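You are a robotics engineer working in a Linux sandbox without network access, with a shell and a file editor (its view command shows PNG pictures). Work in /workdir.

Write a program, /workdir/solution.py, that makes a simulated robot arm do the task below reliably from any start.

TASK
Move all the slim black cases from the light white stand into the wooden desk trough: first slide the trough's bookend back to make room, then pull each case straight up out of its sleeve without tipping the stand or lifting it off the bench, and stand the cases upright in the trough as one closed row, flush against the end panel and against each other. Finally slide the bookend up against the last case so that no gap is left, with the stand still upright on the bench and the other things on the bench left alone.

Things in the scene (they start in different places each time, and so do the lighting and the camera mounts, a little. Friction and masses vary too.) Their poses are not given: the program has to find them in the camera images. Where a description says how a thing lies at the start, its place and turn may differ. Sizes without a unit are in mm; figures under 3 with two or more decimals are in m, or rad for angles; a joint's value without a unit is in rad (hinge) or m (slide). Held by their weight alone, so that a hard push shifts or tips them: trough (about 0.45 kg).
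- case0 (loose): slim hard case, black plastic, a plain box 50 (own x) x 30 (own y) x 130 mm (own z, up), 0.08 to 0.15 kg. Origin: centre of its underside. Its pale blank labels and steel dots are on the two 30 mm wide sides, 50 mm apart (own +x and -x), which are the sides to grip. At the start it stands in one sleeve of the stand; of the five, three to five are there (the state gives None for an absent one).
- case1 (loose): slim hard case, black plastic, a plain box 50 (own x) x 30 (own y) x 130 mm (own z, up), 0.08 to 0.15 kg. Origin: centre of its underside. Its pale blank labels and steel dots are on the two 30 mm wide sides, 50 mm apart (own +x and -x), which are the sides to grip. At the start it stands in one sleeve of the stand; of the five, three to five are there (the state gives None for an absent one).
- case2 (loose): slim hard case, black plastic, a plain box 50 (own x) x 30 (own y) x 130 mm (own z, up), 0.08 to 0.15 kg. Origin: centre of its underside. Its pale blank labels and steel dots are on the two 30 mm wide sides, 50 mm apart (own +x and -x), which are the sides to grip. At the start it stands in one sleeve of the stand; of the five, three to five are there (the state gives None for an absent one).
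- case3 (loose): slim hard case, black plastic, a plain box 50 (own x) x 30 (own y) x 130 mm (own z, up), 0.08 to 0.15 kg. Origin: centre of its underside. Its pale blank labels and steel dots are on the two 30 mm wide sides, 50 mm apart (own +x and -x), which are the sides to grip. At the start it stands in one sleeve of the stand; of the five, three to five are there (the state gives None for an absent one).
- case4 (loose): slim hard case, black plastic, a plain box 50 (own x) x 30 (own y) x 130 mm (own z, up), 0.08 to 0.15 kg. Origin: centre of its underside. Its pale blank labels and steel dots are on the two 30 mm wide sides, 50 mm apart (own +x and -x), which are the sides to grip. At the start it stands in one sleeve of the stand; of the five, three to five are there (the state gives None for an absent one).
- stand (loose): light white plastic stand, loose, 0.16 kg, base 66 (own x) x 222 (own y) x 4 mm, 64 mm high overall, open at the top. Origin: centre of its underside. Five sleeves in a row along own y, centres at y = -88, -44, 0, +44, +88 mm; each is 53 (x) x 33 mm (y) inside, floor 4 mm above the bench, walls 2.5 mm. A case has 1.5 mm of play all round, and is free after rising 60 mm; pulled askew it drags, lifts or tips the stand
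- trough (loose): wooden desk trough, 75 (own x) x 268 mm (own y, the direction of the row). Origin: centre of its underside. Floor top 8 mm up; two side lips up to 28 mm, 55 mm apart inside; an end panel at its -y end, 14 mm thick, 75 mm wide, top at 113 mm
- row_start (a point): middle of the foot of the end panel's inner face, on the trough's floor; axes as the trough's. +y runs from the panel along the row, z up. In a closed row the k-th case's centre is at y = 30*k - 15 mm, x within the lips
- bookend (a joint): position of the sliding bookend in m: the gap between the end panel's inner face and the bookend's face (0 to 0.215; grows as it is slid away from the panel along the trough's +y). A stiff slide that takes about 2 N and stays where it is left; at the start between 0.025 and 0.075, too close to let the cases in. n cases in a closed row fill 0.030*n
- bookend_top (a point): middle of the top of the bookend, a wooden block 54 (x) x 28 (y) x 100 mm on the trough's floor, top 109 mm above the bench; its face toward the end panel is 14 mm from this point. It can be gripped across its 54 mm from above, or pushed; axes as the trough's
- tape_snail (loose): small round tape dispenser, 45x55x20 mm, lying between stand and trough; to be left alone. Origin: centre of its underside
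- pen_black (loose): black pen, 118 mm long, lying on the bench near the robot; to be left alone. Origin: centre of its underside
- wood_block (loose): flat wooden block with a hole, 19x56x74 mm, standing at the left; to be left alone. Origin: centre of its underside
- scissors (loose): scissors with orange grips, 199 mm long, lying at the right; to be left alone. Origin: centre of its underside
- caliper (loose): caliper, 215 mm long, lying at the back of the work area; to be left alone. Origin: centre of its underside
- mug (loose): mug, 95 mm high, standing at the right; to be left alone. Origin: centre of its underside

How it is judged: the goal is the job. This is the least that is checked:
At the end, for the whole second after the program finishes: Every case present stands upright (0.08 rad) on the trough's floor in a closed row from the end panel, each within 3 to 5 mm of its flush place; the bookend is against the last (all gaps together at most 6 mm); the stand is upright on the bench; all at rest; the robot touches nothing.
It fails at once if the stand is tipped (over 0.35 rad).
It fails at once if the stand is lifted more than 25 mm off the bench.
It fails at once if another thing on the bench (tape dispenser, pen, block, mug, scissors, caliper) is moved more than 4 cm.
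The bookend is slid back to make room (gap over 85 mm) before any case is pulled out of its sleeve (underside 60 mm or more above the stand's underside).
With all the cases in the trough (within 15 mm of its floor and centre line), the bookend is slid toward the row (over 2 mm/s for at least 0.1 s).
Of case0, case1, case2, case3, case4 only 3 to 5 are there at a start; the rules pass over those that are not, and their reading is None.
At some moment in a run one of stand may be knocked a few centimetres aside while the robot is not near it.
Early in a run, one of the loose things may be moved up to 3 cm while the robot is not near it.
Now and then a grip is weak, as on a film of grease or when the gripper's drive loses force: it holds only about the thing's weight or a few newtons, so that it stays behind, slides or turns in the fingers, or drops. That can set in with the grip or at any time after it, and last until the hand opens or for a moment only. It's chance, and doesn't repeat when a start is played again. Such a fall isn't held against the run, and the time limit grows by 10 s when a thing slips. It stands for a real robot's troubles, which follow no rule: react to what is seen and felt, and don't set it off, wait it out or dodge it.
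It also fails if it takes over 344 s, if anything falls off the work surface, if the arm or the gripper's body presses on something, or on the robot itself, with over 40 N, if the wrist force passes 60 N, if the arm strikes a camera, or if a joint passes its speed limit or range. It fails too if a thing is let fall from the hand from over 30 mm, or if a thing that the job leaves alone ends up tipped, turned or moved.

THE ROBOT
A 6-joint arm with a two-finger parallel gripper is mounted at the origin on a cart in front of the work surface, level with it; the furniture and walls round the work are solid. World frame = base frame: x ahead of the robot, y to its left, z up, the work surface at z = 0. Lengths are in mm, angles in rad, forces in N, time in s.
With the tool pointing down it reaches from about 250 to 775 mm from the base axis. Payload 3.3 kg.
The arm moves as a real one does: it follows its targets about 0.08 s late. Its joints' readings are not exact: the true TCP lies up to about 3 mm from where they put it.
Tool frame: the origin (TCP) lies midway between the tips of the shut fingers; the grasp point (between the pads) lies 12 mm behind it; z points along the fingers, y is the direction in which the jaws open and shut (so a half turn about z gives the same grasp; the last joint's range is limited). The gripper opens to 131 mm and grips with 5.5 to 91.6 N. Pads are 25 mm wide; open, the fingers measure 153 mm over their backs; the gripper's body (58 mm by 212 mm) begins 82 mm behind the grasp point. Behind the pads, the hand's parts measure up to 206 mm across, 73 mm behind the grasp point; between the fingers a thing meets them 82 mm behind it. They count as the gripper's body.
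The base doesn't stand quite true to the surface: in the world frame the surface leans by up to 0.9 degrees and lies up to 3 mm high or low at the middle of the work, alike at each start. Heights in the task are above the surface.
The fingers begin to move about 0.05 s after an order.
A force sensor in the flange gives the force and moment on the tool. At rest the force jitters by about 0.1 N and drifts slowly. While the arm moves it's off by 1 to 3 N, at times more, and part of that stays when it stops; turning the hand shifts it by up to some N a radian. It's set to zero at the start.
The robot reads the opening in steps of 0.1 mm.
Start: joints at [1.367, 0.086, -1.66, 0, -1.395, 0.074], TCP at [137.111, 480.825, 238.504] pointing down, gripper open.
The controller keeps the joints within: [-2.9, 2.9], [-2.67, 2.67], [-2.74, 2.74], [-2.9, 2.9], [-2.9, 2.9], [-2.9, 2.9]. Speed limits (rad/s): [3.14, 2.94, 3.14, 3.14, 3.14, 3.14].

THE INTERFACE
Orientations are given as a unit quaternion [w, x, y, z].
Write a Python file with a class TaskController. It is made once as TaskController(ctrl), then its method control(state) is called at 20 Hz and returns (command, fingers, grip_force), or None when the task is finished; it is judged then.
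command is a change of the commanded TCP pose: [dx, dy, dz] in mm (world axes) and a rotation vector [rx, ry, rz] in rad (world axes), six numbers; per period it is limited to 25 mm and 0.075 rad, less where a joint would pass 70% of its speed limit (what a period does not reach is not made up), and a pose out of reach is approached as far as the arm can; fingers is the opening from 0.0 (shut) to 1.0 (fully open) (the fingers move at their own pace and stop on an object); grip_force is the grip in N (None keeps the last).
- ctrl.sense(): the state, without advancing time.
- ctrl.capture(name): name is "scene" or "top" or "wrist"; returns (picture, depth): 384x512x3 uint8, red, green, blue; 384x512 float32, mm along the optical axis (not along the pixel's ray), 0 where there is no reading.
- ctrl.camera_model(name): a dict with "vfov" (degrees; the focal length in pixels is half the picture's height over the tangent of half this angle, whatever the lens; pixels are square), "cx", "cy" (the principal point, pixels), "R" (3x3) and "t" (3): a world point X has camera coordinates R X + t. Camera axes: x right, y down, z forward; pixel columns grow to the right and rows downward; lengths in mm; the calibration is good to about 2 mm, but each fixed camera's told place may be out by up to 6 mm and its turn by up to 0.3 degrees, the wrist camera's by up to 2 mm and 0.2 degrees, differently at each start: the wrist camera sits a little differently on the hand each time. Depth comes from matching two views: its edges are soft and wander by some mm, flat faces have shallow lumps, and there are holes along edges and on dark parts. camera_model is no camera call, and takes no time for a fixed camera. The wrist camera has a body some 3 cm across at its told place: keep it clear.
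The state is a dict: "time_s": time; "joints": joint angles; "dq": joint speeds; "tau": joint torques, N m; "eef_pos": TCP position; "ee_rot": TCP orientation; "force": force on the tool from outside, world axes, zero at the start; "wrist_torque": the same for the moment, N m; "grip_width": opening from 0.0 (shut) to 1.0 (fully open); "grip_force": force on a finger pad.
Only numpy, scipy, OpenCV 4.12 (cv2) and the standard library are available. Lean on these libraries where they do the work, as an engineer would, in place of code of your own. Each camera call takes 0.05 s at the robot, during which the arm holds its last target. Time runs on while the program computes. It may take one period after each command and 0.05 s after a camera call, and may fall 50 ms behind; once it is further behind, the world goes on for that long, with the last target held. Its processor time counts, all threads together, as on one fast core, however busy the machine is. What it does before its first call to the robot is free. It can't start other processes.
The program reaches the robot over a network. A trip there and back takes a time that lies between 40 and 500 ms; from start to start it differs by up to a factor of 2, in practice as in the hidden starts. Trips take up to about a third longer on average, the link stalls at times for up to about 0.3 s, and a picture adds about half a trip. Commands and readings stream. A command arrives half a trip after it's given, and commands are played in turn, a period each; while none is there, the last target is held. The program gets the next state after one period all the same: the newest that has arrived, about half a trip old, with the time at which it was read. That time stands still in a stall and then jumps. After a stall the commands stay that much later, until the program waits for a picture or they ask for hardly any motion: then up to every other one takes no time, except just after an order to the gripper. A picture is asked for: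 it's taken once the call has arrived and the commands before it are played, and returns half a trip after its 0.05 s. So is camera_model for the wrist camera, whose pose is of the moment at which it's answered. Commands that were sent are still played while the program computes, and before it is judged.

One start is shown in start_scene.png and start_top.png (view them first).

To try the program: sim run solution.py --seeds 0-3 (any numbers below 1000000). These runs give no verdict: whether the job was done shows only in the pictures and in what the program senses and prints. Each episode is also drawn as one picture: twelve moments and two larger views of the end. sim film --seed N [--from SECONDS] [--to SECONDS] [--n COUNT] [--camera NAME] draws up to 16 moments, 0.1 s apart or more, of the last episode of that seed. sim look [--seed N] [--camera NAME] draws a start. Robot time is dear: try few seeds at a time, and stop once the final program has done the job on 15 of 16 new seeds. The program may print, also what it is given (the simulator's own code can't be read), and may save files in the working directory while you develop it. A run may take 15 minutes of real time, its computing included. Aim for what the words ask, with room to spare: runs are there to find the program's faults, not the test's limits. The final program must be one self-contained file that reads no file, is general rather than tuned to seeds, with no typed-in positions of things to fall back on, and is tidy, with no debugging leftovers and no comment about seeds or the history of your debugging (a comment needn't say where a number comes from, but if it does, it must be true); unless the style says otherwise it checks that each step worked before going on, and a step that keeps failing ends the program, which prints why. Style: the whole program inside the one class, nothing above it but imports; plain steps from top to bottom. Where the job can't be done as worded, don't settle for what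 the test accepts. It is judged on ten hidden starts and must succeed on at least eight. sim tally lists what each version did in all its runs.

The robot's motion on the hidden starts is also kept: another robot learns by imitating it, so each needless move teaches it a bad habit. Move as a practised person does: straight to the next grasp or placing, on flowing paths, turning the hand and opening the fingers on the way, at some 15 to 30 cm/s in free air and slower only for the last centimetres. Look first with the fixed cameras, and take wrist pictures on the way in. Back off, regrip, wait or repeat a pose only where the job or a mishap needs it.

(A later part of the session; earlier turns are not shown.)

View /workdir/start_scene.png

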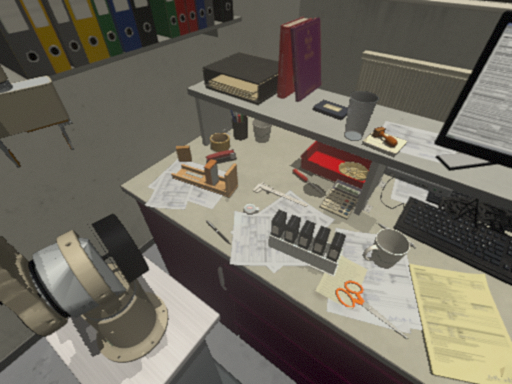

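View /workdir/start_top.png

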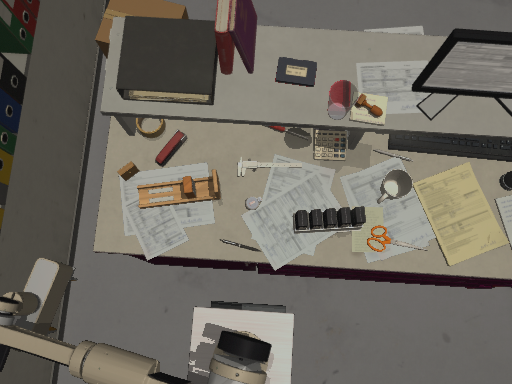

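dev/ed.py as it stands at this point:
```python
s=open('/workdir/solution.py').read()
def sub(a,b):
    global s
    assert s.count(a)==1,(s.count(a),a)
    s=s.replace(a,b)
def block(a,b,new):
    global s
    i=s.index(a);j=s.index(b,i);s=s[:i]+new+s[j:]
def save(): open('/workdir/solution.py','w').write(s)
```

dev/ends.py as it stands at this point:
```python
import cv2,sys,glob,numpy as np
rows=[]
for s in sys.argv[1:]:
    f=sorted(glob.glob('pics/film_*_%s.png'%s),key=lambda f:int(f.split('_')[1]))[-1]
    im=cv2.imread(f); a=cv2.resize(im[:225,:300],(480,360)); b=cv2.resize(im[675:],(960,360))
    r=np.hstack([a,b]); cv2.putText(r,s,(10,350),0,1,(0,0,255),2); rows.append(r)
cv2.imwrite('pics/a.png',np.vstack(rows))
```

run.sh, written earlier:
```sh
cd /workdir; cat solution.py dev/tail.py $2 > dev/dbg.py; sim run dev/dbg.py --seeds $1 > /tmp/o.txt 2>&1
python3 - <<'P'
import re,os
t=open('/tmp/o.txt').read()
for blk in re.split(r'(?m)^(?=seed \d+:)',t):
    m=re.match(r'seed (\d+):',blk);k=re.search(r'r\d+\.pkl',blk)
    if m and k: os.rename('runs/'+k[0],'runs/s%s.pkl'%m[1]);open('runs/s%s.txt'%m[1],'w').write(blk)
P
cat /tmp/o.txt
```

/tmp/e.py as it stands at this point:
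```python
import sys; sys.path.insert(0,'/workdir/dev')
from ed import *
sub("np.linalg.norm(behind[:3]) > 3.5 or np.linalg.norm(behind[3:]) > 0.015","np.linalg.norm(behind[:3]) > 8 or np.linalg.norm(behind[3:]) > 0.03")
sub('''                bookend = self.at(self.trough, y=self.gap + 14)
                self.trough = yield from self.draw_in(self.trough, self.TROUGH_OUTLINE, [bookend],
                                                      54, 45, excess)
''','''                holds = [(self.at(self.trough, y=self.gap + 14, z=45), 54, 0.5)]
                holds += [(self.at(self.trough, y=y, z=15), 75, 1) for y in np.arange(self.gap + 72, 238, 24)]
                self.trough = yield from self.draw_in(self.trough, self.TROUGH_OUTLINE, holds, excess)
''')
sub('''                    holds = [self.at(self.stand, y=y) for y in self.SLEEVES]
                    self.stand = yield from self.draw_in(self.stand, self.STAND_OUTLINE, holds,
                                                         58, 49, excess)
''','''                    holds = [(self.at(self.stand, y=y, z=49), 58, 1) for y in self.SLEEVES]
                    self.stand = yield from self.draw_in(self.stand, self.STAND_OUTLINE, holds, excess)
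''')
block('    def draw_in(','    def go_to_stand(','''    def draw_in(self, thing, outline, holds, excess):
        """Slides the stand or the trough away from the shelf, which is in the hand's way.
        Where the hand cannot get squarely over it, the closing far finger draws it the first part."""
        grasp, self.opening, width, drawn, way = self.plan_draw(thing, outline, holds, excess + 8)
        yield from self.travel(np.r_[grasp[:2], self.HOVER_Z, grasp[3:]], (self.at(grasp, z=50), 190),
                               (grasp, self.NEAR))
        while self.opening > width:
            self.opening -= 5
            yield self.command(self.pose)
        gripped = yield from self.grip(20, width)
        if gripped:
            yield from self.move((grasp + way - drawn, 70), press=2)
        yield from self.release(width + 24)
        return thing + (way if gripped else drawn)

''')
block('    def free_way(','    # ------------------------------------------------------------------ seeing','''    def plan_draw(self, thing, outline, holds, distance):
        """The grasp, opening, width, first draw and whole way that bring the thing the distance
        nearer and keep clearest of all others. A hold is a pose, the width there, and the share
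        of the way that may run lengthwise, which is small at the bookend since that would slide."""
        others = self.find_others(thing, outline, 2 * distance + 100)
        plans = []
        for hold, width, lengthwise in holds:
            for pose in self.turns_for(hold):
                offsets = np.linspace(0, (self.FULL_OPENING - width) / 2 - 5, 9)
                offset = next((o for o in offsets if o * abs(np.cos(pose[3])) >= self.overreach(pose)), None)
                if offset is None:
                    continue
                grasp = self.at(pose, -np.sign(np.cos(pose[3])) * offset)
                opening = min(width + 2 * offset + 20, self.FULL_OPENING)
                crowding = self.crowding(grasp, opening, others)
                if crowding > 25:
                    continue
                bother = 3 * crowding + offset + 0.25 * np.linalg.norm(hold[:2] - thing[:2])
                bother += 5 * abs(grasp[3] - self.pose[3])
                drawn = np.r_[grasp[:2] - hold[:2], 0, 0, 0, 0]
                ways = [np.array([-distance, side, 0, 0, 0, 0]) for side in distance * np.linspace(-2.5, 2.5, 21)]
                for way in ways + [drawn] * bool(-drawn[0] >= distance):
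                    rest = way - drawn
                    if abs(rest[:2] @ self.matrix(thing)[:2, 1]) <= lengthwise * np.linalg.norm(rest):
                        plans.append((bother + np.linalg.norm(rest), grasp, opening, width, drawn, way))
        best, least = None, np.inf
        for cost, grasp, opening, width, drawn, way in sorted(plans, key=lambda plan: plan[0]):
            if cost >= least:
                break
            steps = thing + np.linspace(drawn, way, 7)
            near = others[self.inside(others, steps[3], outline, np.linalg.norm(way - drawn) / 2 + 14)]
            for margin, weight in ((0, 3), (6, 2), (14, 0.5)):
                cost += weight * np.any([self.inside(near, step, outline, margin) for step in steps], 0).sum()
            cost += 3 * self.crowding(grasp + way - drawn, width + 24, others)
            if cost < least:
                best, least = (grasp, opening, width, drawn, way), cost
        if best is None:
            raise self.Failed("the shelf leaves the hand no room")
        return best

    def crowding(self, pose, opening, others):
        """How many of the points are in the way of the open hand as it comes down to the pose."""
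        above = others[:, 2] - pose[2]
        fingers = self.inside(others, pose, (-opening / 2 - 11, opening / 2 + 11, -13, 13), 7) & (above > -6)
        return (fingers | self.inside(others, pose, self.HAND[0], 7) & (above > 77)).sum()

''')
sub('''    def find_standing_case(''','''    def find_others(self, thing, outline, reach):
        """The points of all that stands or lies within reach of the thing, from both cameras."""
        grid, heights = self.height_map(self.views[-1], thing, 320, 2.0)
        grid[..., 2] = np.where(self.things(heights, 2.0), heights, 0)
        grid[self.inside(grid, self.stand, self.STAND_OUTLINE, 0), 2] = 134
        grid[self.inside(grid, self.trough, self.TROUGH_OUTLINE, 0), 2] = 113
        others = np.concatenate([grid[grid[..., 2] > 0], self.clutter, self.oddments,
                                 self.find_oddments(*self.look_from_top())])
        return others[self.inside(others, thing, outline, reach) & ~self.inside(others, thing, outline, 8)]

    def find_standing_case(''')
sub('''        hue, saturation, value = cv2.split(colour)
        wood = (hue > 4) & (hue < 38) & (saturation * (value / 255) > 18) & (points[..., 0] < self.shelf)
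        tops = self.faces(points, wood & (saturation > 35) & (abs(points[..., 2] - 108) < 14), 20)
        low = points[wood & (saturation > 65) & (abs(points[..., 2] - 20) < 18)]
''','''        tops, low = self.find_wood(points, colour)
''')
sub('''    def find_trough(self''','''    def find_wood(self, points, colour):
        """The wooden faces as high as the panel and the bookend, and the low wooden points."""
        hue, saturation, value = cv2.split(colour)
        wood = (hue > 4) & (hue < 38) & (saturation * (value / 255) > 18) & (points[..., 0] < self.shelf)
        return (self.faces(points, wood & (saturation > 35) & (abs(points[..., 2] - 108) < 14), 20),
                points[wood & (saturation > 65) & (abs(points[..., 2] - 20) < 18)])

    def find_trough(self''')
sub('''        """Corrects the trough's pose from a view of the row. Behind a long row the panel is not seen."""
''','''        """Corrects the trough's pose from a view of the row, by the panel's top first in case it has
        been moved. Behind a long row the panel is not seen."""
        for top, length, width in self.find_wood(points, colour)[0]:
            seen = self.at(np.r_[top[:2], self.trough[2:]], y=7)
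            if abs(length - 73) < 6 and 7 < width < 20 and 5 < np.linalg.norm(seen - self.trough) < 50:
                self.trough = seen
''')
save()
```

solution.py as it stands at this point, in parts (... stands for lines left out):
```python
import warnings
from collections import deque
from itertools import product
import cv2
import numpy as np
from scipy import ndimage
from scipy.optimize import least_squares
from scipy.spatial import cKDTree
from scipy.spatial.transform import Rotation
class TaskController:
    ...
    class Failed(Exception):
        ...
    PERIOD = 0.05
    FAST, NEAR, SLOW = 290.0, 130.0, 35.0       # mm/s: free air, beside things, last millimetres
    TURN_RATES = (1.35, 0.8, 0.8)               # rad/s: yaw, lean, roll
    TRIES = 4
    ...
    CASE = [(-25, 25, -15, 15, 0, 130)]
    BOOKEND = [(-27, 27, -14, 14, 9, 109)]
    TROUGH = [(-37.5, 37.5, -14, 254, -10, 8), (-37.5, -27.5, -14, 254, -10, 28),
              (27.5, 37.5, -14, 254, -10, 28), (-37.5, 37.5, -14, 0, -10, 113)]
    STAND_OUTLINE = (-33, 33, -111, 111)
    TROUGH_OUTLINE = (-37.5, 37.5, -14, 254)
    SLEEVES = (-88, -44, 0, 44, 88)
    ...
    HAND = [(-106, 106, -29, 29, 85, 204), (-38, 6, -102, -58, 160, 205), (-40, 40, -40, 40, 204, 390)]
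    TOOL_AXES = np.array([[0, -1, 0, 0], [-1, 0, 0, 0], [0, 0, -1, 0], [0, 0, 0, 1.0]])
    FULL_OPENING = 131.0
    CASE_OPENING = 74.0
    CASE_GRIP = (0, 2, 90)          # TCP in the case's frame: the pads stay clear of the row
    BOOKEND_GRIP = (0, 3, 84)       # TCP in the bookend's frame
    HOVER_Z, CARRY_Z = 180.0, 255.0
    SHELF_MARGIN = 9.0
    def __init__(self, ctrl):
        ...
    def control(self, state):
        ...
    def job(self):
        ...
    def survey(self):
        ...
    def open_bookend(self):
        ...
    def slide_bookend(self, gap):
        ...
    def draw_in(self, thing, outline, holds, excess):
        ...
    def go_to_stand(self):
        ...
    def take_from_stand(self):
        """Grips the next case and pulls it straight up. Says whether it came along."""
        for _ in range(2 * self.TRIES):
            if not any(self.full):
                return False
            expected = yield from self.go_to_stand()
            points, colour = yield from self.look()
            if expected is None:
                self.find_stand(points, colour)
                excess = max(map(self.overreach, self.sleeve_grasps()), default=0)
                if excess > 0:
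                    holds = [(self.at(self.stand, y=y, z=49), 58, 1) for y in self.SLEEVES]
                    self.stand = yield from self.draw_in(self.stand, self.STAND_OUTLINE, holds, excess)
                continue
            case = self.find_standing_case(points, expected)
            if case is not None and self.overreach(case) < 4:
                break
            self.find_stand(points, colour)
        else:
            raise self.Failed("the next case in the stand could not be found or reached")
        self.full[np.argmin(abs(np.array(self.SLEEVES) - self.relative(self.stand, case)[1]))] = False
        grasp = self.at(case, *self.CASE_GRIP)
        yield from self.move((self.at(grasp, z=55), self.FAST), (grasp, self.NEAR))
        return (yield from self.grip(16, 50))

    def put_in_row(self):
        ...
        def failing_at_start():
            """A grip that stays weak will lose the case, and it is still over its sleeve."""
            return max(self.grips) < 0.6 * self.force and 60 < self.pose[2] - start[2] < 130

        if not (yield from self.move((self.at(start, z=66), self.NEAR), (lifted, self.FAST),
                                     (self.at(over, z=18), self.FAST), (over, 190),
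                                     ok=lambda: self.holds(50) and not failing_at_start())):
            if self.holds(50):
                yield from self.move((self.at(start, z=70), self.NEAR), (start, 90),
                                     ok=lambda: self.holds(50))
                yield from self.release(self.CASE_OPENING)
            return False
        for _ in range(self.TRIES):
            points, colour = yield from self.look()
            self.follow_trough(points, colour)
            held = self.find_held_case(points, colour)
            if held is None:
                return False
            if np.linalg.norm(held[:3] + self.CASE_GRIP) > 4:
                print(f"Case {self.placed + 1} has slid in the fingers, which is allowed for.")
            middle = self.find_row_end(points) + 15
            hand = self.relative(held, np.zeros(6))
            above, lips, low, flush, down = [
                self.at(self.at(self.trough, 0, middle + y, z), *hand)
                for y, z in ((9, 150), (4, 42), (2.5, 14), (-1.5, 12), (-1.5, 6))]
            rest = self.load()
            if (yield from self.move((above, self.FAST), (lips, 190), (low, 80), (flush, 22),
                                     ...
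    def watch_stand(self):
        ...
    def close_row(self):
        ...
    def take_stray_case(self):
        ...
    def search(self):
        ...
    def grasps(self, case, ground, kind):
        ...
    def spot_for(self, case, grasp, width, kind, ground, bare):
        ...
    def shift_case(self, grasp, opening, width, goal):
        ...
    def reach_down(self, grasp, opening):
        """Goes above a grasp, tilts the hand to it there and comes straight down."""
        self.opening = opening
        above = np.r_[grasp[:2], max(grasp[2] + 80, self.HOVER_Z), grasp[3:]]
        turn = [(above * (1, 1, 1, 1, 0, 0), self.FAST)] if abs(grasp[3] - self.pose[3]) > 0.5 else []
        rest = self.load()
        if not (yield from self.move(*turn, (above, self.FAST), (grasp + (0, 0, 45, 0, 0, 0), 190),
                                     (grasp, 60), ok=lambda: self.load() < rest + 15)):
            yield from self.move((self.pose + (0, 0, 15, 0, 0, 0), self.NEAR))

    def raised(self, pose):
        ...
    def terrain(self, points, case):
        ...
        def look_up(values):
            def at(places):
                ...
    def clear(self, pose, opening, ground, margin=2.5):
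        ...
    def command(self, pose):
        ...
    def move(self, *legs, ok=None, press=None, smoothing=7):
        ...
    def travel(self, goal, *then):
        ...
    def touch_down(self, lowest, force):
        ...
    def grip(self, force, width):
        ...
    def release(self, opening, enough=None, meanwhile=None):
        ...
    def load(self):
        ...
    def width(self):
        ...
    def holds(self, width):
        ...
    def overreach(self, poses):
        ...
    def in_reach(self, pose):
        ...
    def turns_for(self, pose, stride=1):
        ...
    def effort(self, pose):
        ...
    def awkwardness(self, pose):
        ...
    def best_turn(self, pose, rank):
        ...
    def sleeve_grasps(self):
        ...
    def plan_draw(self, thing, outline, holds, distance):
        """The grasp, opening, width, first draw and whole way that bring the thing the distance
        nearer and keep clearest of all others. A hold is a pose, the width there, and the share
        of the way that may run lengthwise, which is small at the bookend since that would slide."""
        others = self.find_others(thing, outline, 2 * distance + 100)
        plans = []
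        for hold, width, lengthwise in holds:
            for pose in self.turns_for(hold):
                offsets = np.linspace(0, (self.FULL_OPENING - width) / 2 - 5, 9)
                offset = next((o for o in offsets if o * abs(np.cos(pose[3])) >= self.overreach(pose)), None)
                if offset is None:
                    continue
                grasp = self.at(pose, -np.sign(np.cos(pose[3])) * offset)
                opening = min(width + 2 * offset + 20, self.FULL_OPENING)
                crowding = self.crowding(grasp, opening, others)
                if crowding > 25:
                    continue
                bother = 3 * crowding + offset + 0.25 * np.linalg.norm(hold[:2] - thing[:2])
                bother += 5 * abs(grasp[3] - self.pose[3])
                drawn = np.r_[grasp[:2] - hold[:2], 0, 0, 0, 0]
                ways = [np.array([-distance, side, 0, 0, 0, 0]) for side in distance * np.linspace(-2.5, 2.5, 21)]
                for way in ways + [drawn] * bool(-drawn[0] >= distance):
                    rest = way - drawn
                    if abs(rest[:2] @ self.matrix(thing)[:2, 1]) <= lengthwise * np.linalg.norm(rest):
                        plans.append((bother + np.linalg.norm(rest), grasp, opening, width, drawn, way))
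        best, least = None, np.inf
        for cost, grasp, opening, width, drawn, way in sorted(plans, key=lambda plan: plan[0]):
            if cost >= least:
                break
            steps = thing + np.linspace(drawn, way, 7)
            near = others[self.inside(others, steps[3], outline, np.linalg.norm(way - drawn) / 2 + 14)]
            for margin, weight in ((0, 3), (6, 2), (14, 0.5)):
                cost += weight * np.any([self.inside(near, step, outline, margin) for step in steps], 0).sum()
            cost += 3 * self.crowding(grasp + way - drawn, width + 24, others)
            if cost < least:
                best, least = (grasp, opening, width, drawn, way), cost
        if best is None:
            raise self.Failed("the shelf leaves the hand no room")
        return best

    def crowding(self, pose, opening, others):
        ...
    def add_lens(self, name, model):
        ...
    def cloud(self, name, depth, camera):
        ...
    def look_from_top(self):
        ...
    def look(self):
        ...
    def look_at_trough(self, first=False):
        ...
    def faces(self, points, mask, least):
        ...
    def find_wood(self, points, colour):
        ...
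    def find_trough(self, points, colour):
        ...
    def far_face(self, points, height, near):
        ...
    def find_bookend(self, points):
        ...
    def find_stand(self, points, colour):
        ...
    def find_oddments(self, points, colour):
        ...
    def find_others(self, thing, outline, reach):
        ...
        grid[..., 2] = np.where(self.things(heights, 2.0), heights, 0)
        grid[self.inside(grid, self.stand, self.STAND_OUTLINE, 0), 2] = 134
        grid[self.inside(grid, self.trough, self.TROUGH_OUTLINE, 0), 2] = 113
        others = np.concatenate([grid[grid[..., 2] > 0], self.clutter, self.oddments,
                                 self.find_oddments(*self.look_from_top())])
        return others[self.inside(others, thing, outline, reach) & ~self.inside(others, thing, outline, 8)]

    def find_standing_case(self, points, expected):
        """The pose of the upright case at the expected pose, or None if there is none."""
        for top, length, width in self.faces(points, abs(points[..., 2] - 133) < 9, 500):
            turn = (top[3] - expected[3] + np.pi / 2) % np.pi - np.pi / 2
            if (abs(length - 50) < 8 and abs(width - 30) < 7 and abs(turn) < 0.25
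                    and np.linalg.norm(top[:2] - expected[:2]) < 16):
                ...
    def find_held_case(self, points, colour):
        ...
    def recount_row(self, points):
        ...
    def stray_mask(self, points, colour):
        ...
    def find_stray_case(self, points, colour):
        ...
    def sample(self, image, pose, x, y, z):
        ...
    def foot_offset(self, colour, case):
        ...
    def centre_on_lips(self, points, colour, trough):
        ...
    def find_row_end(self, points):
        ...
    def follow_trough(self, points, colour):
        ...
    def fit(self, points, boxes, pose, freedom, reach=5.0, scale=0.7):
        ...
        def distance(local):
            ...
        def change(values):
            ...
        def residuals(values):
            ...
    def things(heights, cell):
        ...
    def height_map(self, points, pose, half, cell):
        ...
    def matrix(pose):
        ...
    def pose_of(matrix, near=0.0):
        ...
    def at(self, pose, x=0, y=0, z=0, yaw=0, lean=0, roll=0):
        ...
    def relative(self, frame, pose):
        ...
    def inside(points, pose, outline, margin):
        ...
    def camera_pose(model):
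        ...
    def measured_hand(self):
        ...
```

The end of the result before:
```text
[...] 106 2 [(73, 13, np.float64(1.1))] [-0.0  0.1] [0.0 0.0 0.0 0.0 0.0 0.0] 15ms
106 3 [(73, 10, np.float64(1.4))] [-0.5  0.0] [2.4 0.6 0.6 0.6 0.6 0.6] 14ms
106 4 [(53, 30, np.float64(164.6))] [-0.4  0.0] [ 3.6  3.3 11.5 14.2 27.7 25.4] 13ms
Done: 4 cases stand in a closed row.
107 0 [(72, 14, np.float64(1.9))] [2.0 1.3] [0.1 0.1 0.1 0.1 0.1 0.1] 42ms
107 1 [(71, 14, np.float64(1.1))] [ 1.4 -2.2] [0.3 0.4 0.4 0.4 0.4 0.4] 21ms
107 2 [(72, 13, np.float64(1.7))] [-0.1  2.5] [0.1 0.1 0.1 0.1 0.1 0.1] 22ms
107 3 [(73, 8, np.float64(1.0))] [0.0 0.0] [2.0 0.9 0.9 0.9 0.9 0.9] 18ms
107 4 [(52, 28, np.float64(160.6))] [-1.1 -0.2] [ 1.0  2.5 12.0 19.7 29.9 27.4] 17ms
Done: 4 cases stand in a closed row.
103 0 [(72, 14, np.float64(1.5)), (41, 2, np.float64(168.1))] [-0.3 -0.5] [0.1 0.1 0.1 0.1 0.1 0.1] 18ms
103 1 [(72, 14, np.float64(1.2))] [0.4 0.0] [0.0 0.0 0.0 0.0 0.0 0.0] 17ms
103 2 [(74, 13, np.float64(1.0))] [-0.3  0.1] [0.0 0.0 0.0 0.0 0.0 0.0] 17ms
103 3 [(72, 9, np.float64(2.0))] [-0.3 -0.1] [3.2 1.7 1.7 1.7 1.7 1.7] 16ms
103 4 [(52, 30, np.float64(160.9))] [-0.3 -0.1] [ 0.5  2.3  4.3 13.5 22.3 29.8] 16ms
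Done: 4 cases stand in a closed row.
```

```bash
cd /workdir/dev && cat > /tmp/e.py <<'P'
import sys; sys.path.insert(0,'/workdir/dev')
from ed import *
sub('''            rest = self.load()
            if (yield from self.move((above, self.FAST), (lips''','''            if self.overreach(flush) > self.SHELF_MARGIN:
                raise self.Failed("the trough has been moved too near the shelf")
            rest = self.load()
            if (yield from self.move((above, self.FAST), (lips''')
save()
P
python3 /tmp/e.py; cd ..; awk 'length>110{print FNR": "length}' solution.py; bash dev/run.sh 214,215 | cut -c1-200 | grep -v "find_standing"; sim tally | tail -2; python3 dev/ends.py 214 215
```

View /workdir/pics/a.png

```text
623: 114
seed 214: ran (48.88 s, 0.18 s of it while the program computed)
  peaks (forces smoothed over 0.04 s; joint_speed as a share of its limit): {'wrist_N': 15.31, 'joint_speed': 0.27}
  printed:
    LOG r25862644087.pkl
    0.00   find_stand [437.22 295.69   0.   111.25   0.     0.  ] [0 0 1 1 1] [64ms]
    0.00 > look_at_trough
    3.98   find_bookend 63.23 [0ms]
    3.98 < look_at_trough [ 598.36 -372.14   -0.     17.83    0.     -0.  ] gap 63.23 shelf 669 shift [-0.54  2.73] lean [-0.16 -0.16]
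    3.98 > draw_in
    8.07 < draw_in [ 547.54 -308.61    0.     17.83    0.      0.  ]
    8.07 > look_at_trough
    9.64   find_bookend 63.47 [4ms]
    9.64 < look_at_trough [ 551.59 -308.96   -1.12   19.65    0.      0.  ] gap 63.47 shelf 669 shift [-0.54  2.73] lean [-0.16 -0.16]
    9.64 > slide_bookend
    20.15   find_held_case [ -0.79  -2.21 -89.34   0.     0.11   0.  ] [16ms]
    20.15   find_row_end 0.0 trough [ 552.54 -308.96   -1.53   19.43    0.      0.  ] [0ms]
    22.30   find_stand [436.68 298.43   0.   111.25   0.     0.  ] [0 0 1 1 0] [48ms]
    30.54   find_held_case [  0.11  -3.17 -92.33   0.    -0.13  -0.06] [16ms]
    30.54   find_row_end 30.28 trough [ 553.85 -308.7    -1.68   20.05    0.      0.  ] [0ms]
    32.64   find_stand [436.68 298.43   0.   111.25   0.     0.  ] [0 0 1 0 0] [56ms]
    40.58   find_held_case [ -0.06  -1.99 -89.13   0.     0.32   0.  ] [20ms]
    40.58   find_row_end 60.4 trough [ 553.01 -308.49   -2.     19.67    0.      0.  ] [0ms]
    44.03   find_bookend 111.09 [0ms]
    44.03   find_row_end 90.24 trough [ 552.88 -308.53   -1.85   19.86    0.      0.  ] [0ms]
    44.03 > slide_bookend
    46.43 > look_at_trough
    47.53   find_bookend 89.29 [0ms]
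    47.53 < look_at_trough [ 555.21 -308.88   -2.19   20.05    0.      0.  ] gap 89.29 shelf 669 shift [-0.54  2.73] lean [-0.16 -0.16]
    Done: 3 cases stand in a closed row.
seed 215: ran (62.6 s, 0.44 s of it while the program computed)
  peaks (forces smoothed over 0.04 s; joint_speed as a share of its limit): {'wrist_N': 15.97, 'joint_speed': 0.44}
  printed:
    LOG r25862619210.pkl
    0.00   find_stand [550.4  163.04   0.   150.56   0.     0.  ] [1 1 0 1 1] [60ms]
    0.00 > look_at_trough
    4.06   find_bookend 63.29 [0ms]
    4.06 < look_at_trough [ 597.9  -361.97   -0.     15.42    0.     -0.  ] gap 63.29 shelf 670 shift [-2.31 -1.46] lean [-0.4  -0.36]
    4.06 > draw_in
    8.11 < draw_in [ 547.55 -324.2     0.     15.42    0.      0.  ]
    8.11 > look_at_trough
    9.72   find_bookend 62.94 [0ms]
    9.72 < look_at_trough [ 552.92 -324.07   -0.67   17.59    0.      0.  ] gap 62.94 shelf 670 shift [-2.31 -1.46] lean [-0.4  -0.36]
    9.72 > slide_bookend
    15.24   find_stand [546.61 158.96   0.   150.56   0.     0.  ] [1 1 0 1 1] [68ms]
    15.24 > draw_in
    19.04 < draw_in [503.1  202.47   0.   150.56   0.     0.  ]
    25.57   find_held_case [ -0.04  -1.95 -89.75   0.    -0.31   0.12] [12ms]
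    25.57   find_row_end 0.0 trough [ 555.67 -324.12   -0.99   17.78    0.      0.  ] [0ms]
    27.72   find_stand [504.58 205.08   0.   150.56   0.     0.  ] [0 1 0 1 1] [60ms]
    35.75   find_held_case [  0.25  -1.24 -95.97   0.     0.23   0.12] [16ms]
    Case 2 has slid in the fingers, which is allowed for.
    35.75   find_row_end 28.84 trough [ 555.86 -323.59   -1.42   18.18    0.      0.  ] [4ms]
    37.84   find_stand [504.58 205.08   0.   150.56   0.     0.  ] [0 0 0 1 1] [63ms]
    45.13   find_held_case [  0.12  -2.92 -89.83   0.    -0.28  -0.06] [12ms]
    45.13   find_row_end 59.12 trough [ 555.5  -323.76   -1.75   18.22    0.      0.  ] [0ms]
    47.28   find_stand [535.65 186.65   0.   144.56   0.     0.  ] [0 0 0 0 1] [56ms]
    53.95   find_held_case [  0.74  -2.97 -89.92   0.    -0.2   -0.5 ] [16ms]
    53.95   find_row_end 89.54 trough [ 555.29 -323.83   -2.31   18.34    0.      0.  ] [0ms]
    57.51   find_bookend 141.33 [4ms]
    57.51   find_row_end 120.31 trough [ 555.29 -323.83   -2.11   18.15    0.      0.  ] [0ms]
    57.51 > slide_bookend
    59.97 > look_at_trough
    61.23   find_bookend 120.41 [0ms]
    61.23 < look_at_trough [ 557.12 -324.72   -1.47   18.      0.      0.  ] gap 120.41 shelf 670 shift [-2.31 -1.46] lean [-0.4  -0.36]
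    Done: 4 cases stand in a closed row.
seed 214 drawn, picture: /workdir/pics/film_82_214.png
seed 215 drawn, picture: /workdir/pics/film_82_215.png
2 run
version 21, dev/dbg.py: 2 runs, on seeds 214-215; peak wrist force 16 N, highest fall 0 mm, largest shift of a thing to be left alone 0 mm
The program as it stands hasn't run.
```

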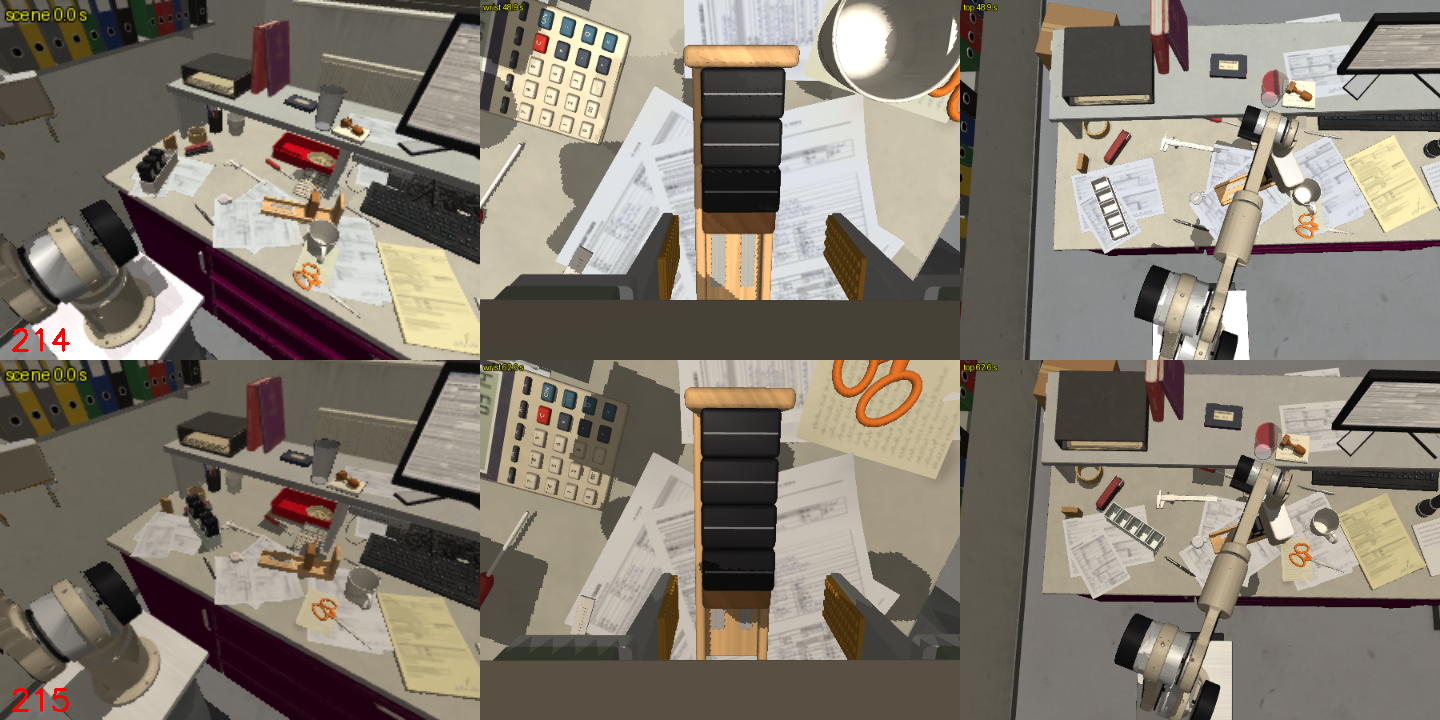

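```bash
cd /workdir/dev && cat > /tmp/e.py <<'P'
import sys; sys.path.insert(0,'/workdir/dev')
from ed import *
sub('''                ways = [np.array([-distance, side, 0, 0, 0, 0]) for side in distance * np.linspace(-2.5, 2.5, 21)]
''','''                ways = [distance * np.array([-1, slant, 0, 0, 0, 0]) for slant in np.linspace(-2.5, 2.5, 21)]
''')
save()
P
python3 /tmp/e.py; cd ..; sim run solution.py --seeds 300-305 | grep -v "drawn\|printed"; sim tally | tail -1; python3 dev/ends.py 300 301 302 303 304 305
```

View /workdir/pics/a.png

```text
seed 300: ran (38.18 s, 0.19 s of it while the program computed)
  peaks (forces smoothed over 0.04 s; joint_speed as a share of its limit): {'wrist_N': 14.97, 'joint_speed': 0.29}
    Done: 3 cases stand in a closed row.
seed 301: ran (54.7 s, 0.52 s of it while the program computed)
  peaks (forces smoothed over 0.04 s; joint_speed as a share of its limit): {'wrist_N': 17.09, 'joint_speed': 0.3}
    Done: 4 cases stand in a closed row.
seed 302: ran (57.13 s, 0.38 s of it while the program computed)
  peaks (forces smoothed over 0.04 s; joint_speed as a share of its limit): {'wrist_N': 17.26, 'joint_speed': 0.27}
    Done: 5 cases stand in a closed row.
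seed 303: ran (55.42 s, 0.3 s of it while the program computed)
  peaks (forces smoothed over 0.04 s; joint_speed as a share of its limit): {'wrist_N': 15.36, 'joint_speed': 0.51}
    Done: 5 cases stand in a closed row.
seed 304: ran (62.46 s, 0.32 s of it while the program computed)
  peaks (forces smoothed over 0.04 s; joint_speed as a share of its limit): {'wrist_N': 18.67, 'joint_speed': 0.29}
    Done: 5 cases stand in a closed row.
seed 305: ran (38.45 s, 0.18 s of it while the program computed)
  peaks (forces smoothed over 0.04 s; joint_speed as a share of its limit): {'wrist_N': 17.28, 'joint_speed': 0.45}
    Done: 3 cases stand in a closed row.
6 run
version 22, solution.py as it stands: 6 runs, on seeds 300-305; peak wrist force 19 N, highest fall 0 mm, largest shift of a thing to be left alone 0 mm
```

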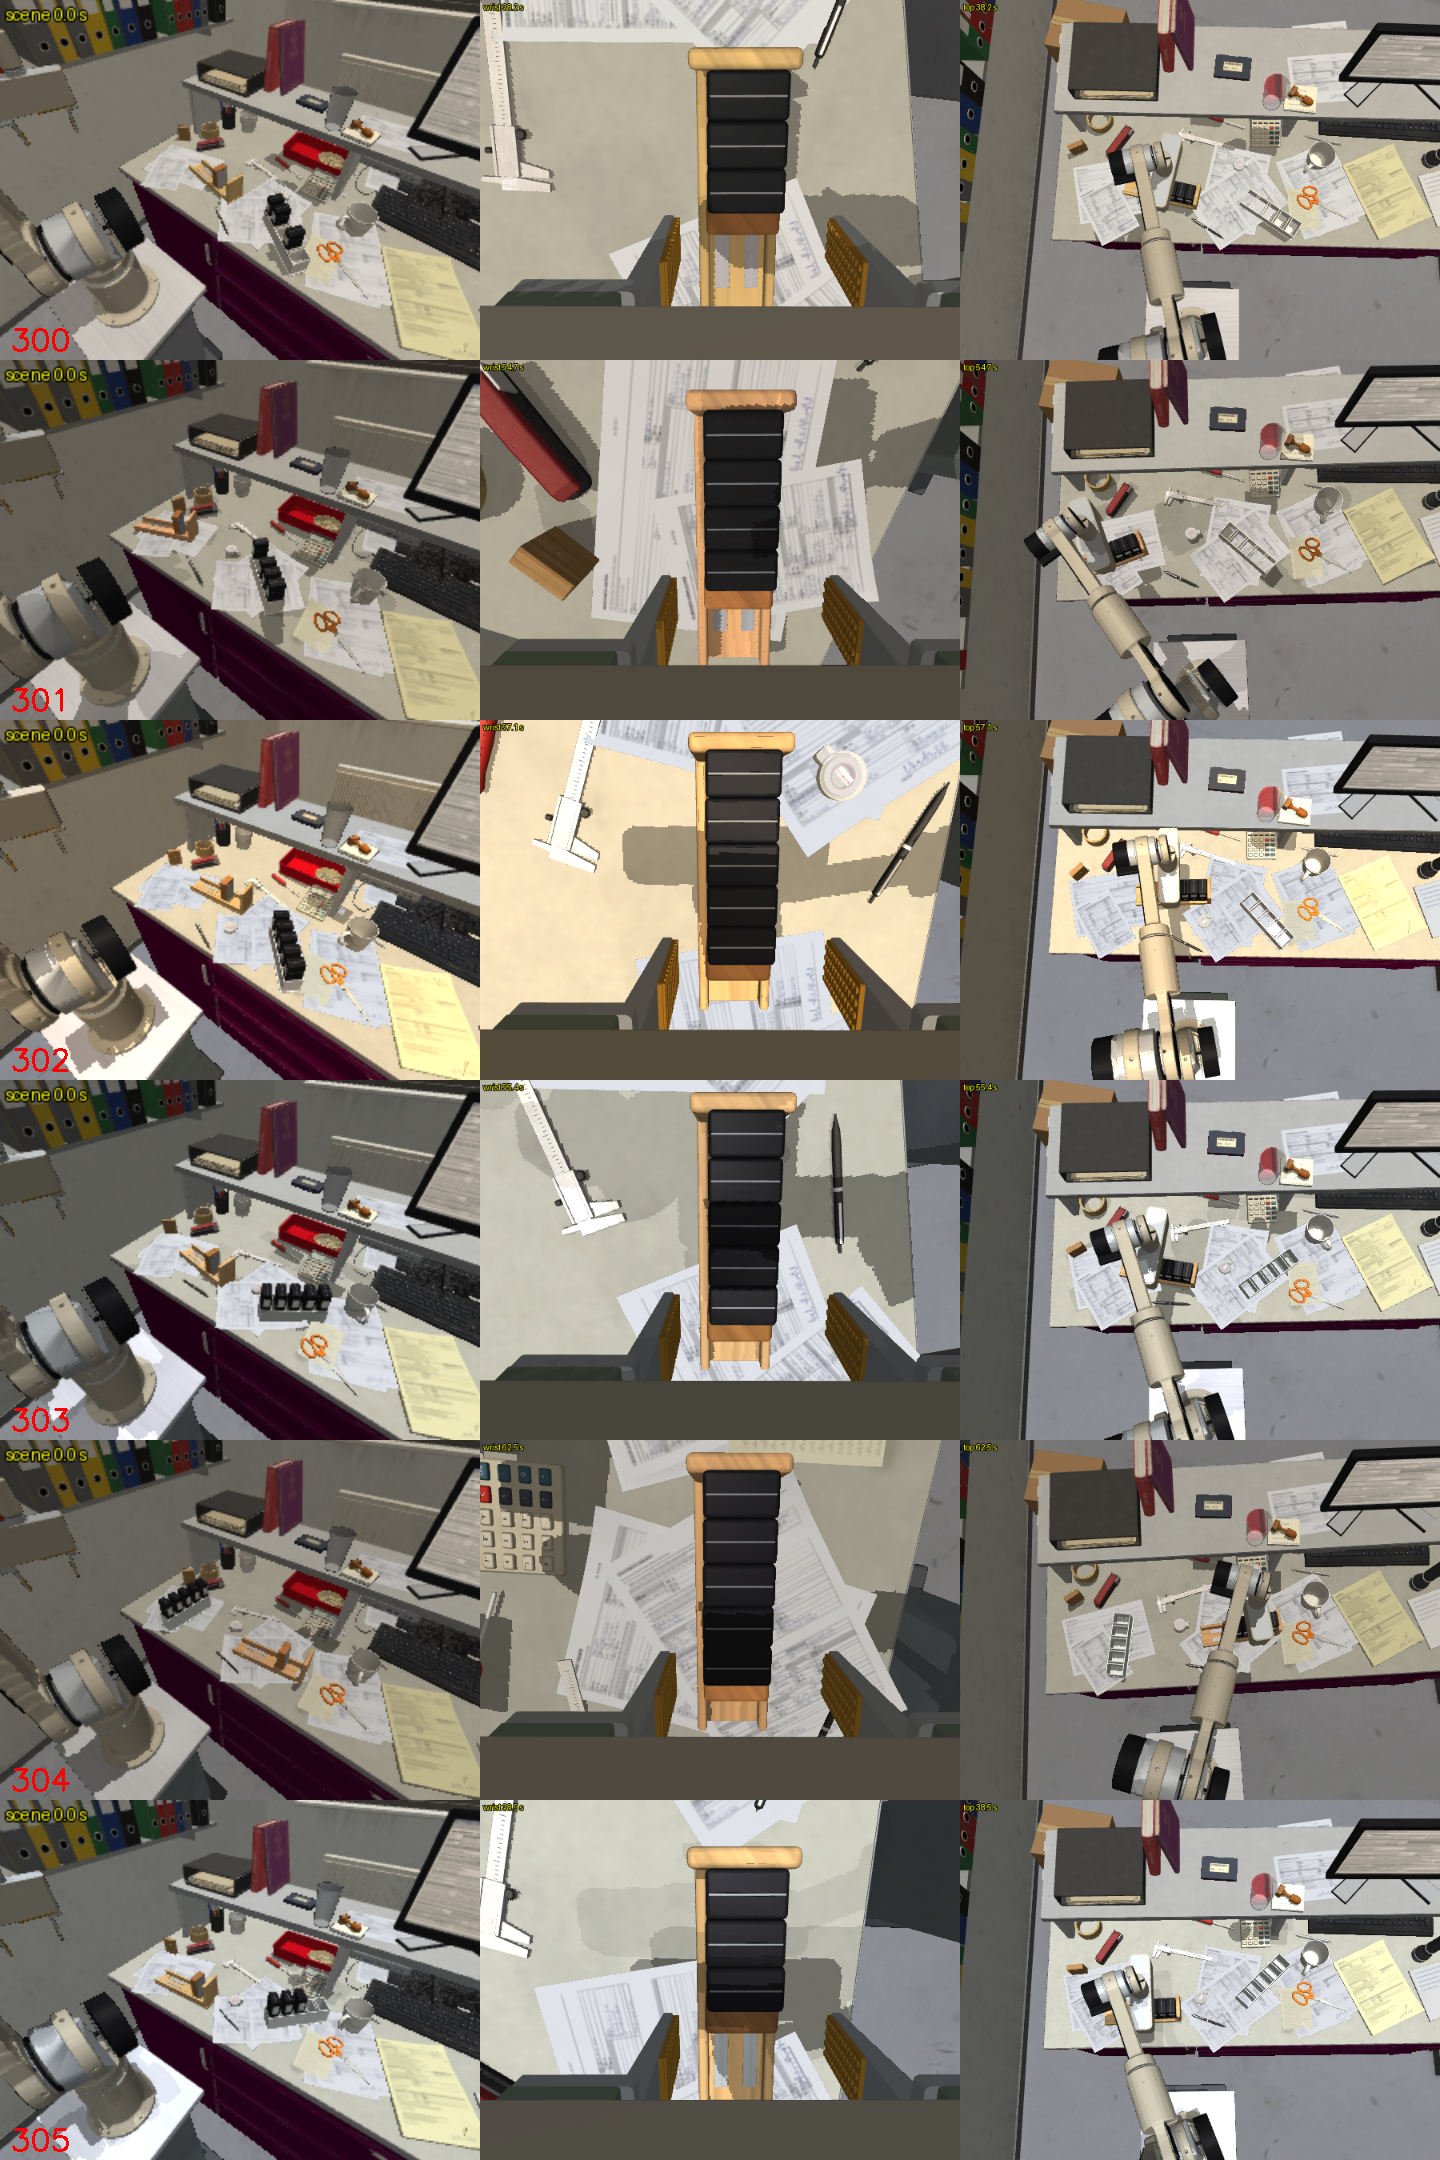

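```bash
cd /workdir; sim run solution.py --seeds 306-310 | grep -v "drawn\|printed"; sim tally | tail -1; python3 dev/ends.py 306 307 308 309 310
```

View /workdir/pics/a.png

```text
seed 306: ran (65.38 s, 0.38 s of it while the program computed)
  peaks (forces smoothed over 0.04 s; joint_speed as a share of its limit): {'wrist_N': 16.11, 'joint_speed': 0.3}
    Done: 5 cases stand in a closed row.
seed 307: stopped at 4.38 s: the force at the wrist passed 60 N (4.38 s, 0.08 s of it while the program computed)
  peaks (forces smoothed over 0.04 s; joint_speed as a share of its limit): {'wrist_N': 66.13, 'joint_speed': 0.28}
seed 308: ran (49.13 s, 0.26 s of it while the program computed)
  peaks (forces smoothed over 0.04 s; joint_speed as a share of its limit): {'wrist_N': 16.1, 'joint_speed': 0.43}
    Done: 4 cases stand in a closed row.
seed 309: ran (47.97 s, 0.2 s of it while the program computed)
  peaks (forces smoothed over 0.04 s; joint_speed as a share of its limit): {'wrist_N': 16.84, 'joint_speed': 0.27}
    Done: 3 cases stand in a closed row.
seed 310: ran (66.11 s, 0.65 s of it while the program computed)
  peaks (forces smoothed over 0.04 s; joint_speed as a share of its limit): {'wrist_N': 16.33, 'joint_speed': 0.31}
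    Case 4 has slid in the fingers, which is allowed for.
    Done: 5 cases stand in a closed row.
5 run
version 22, solution.py as it stands: 11 runs, on seeds 300-310; peak wrist force 66 N, highest fall 0 mm, largest shift of a thing to be left alone 0 mm
```

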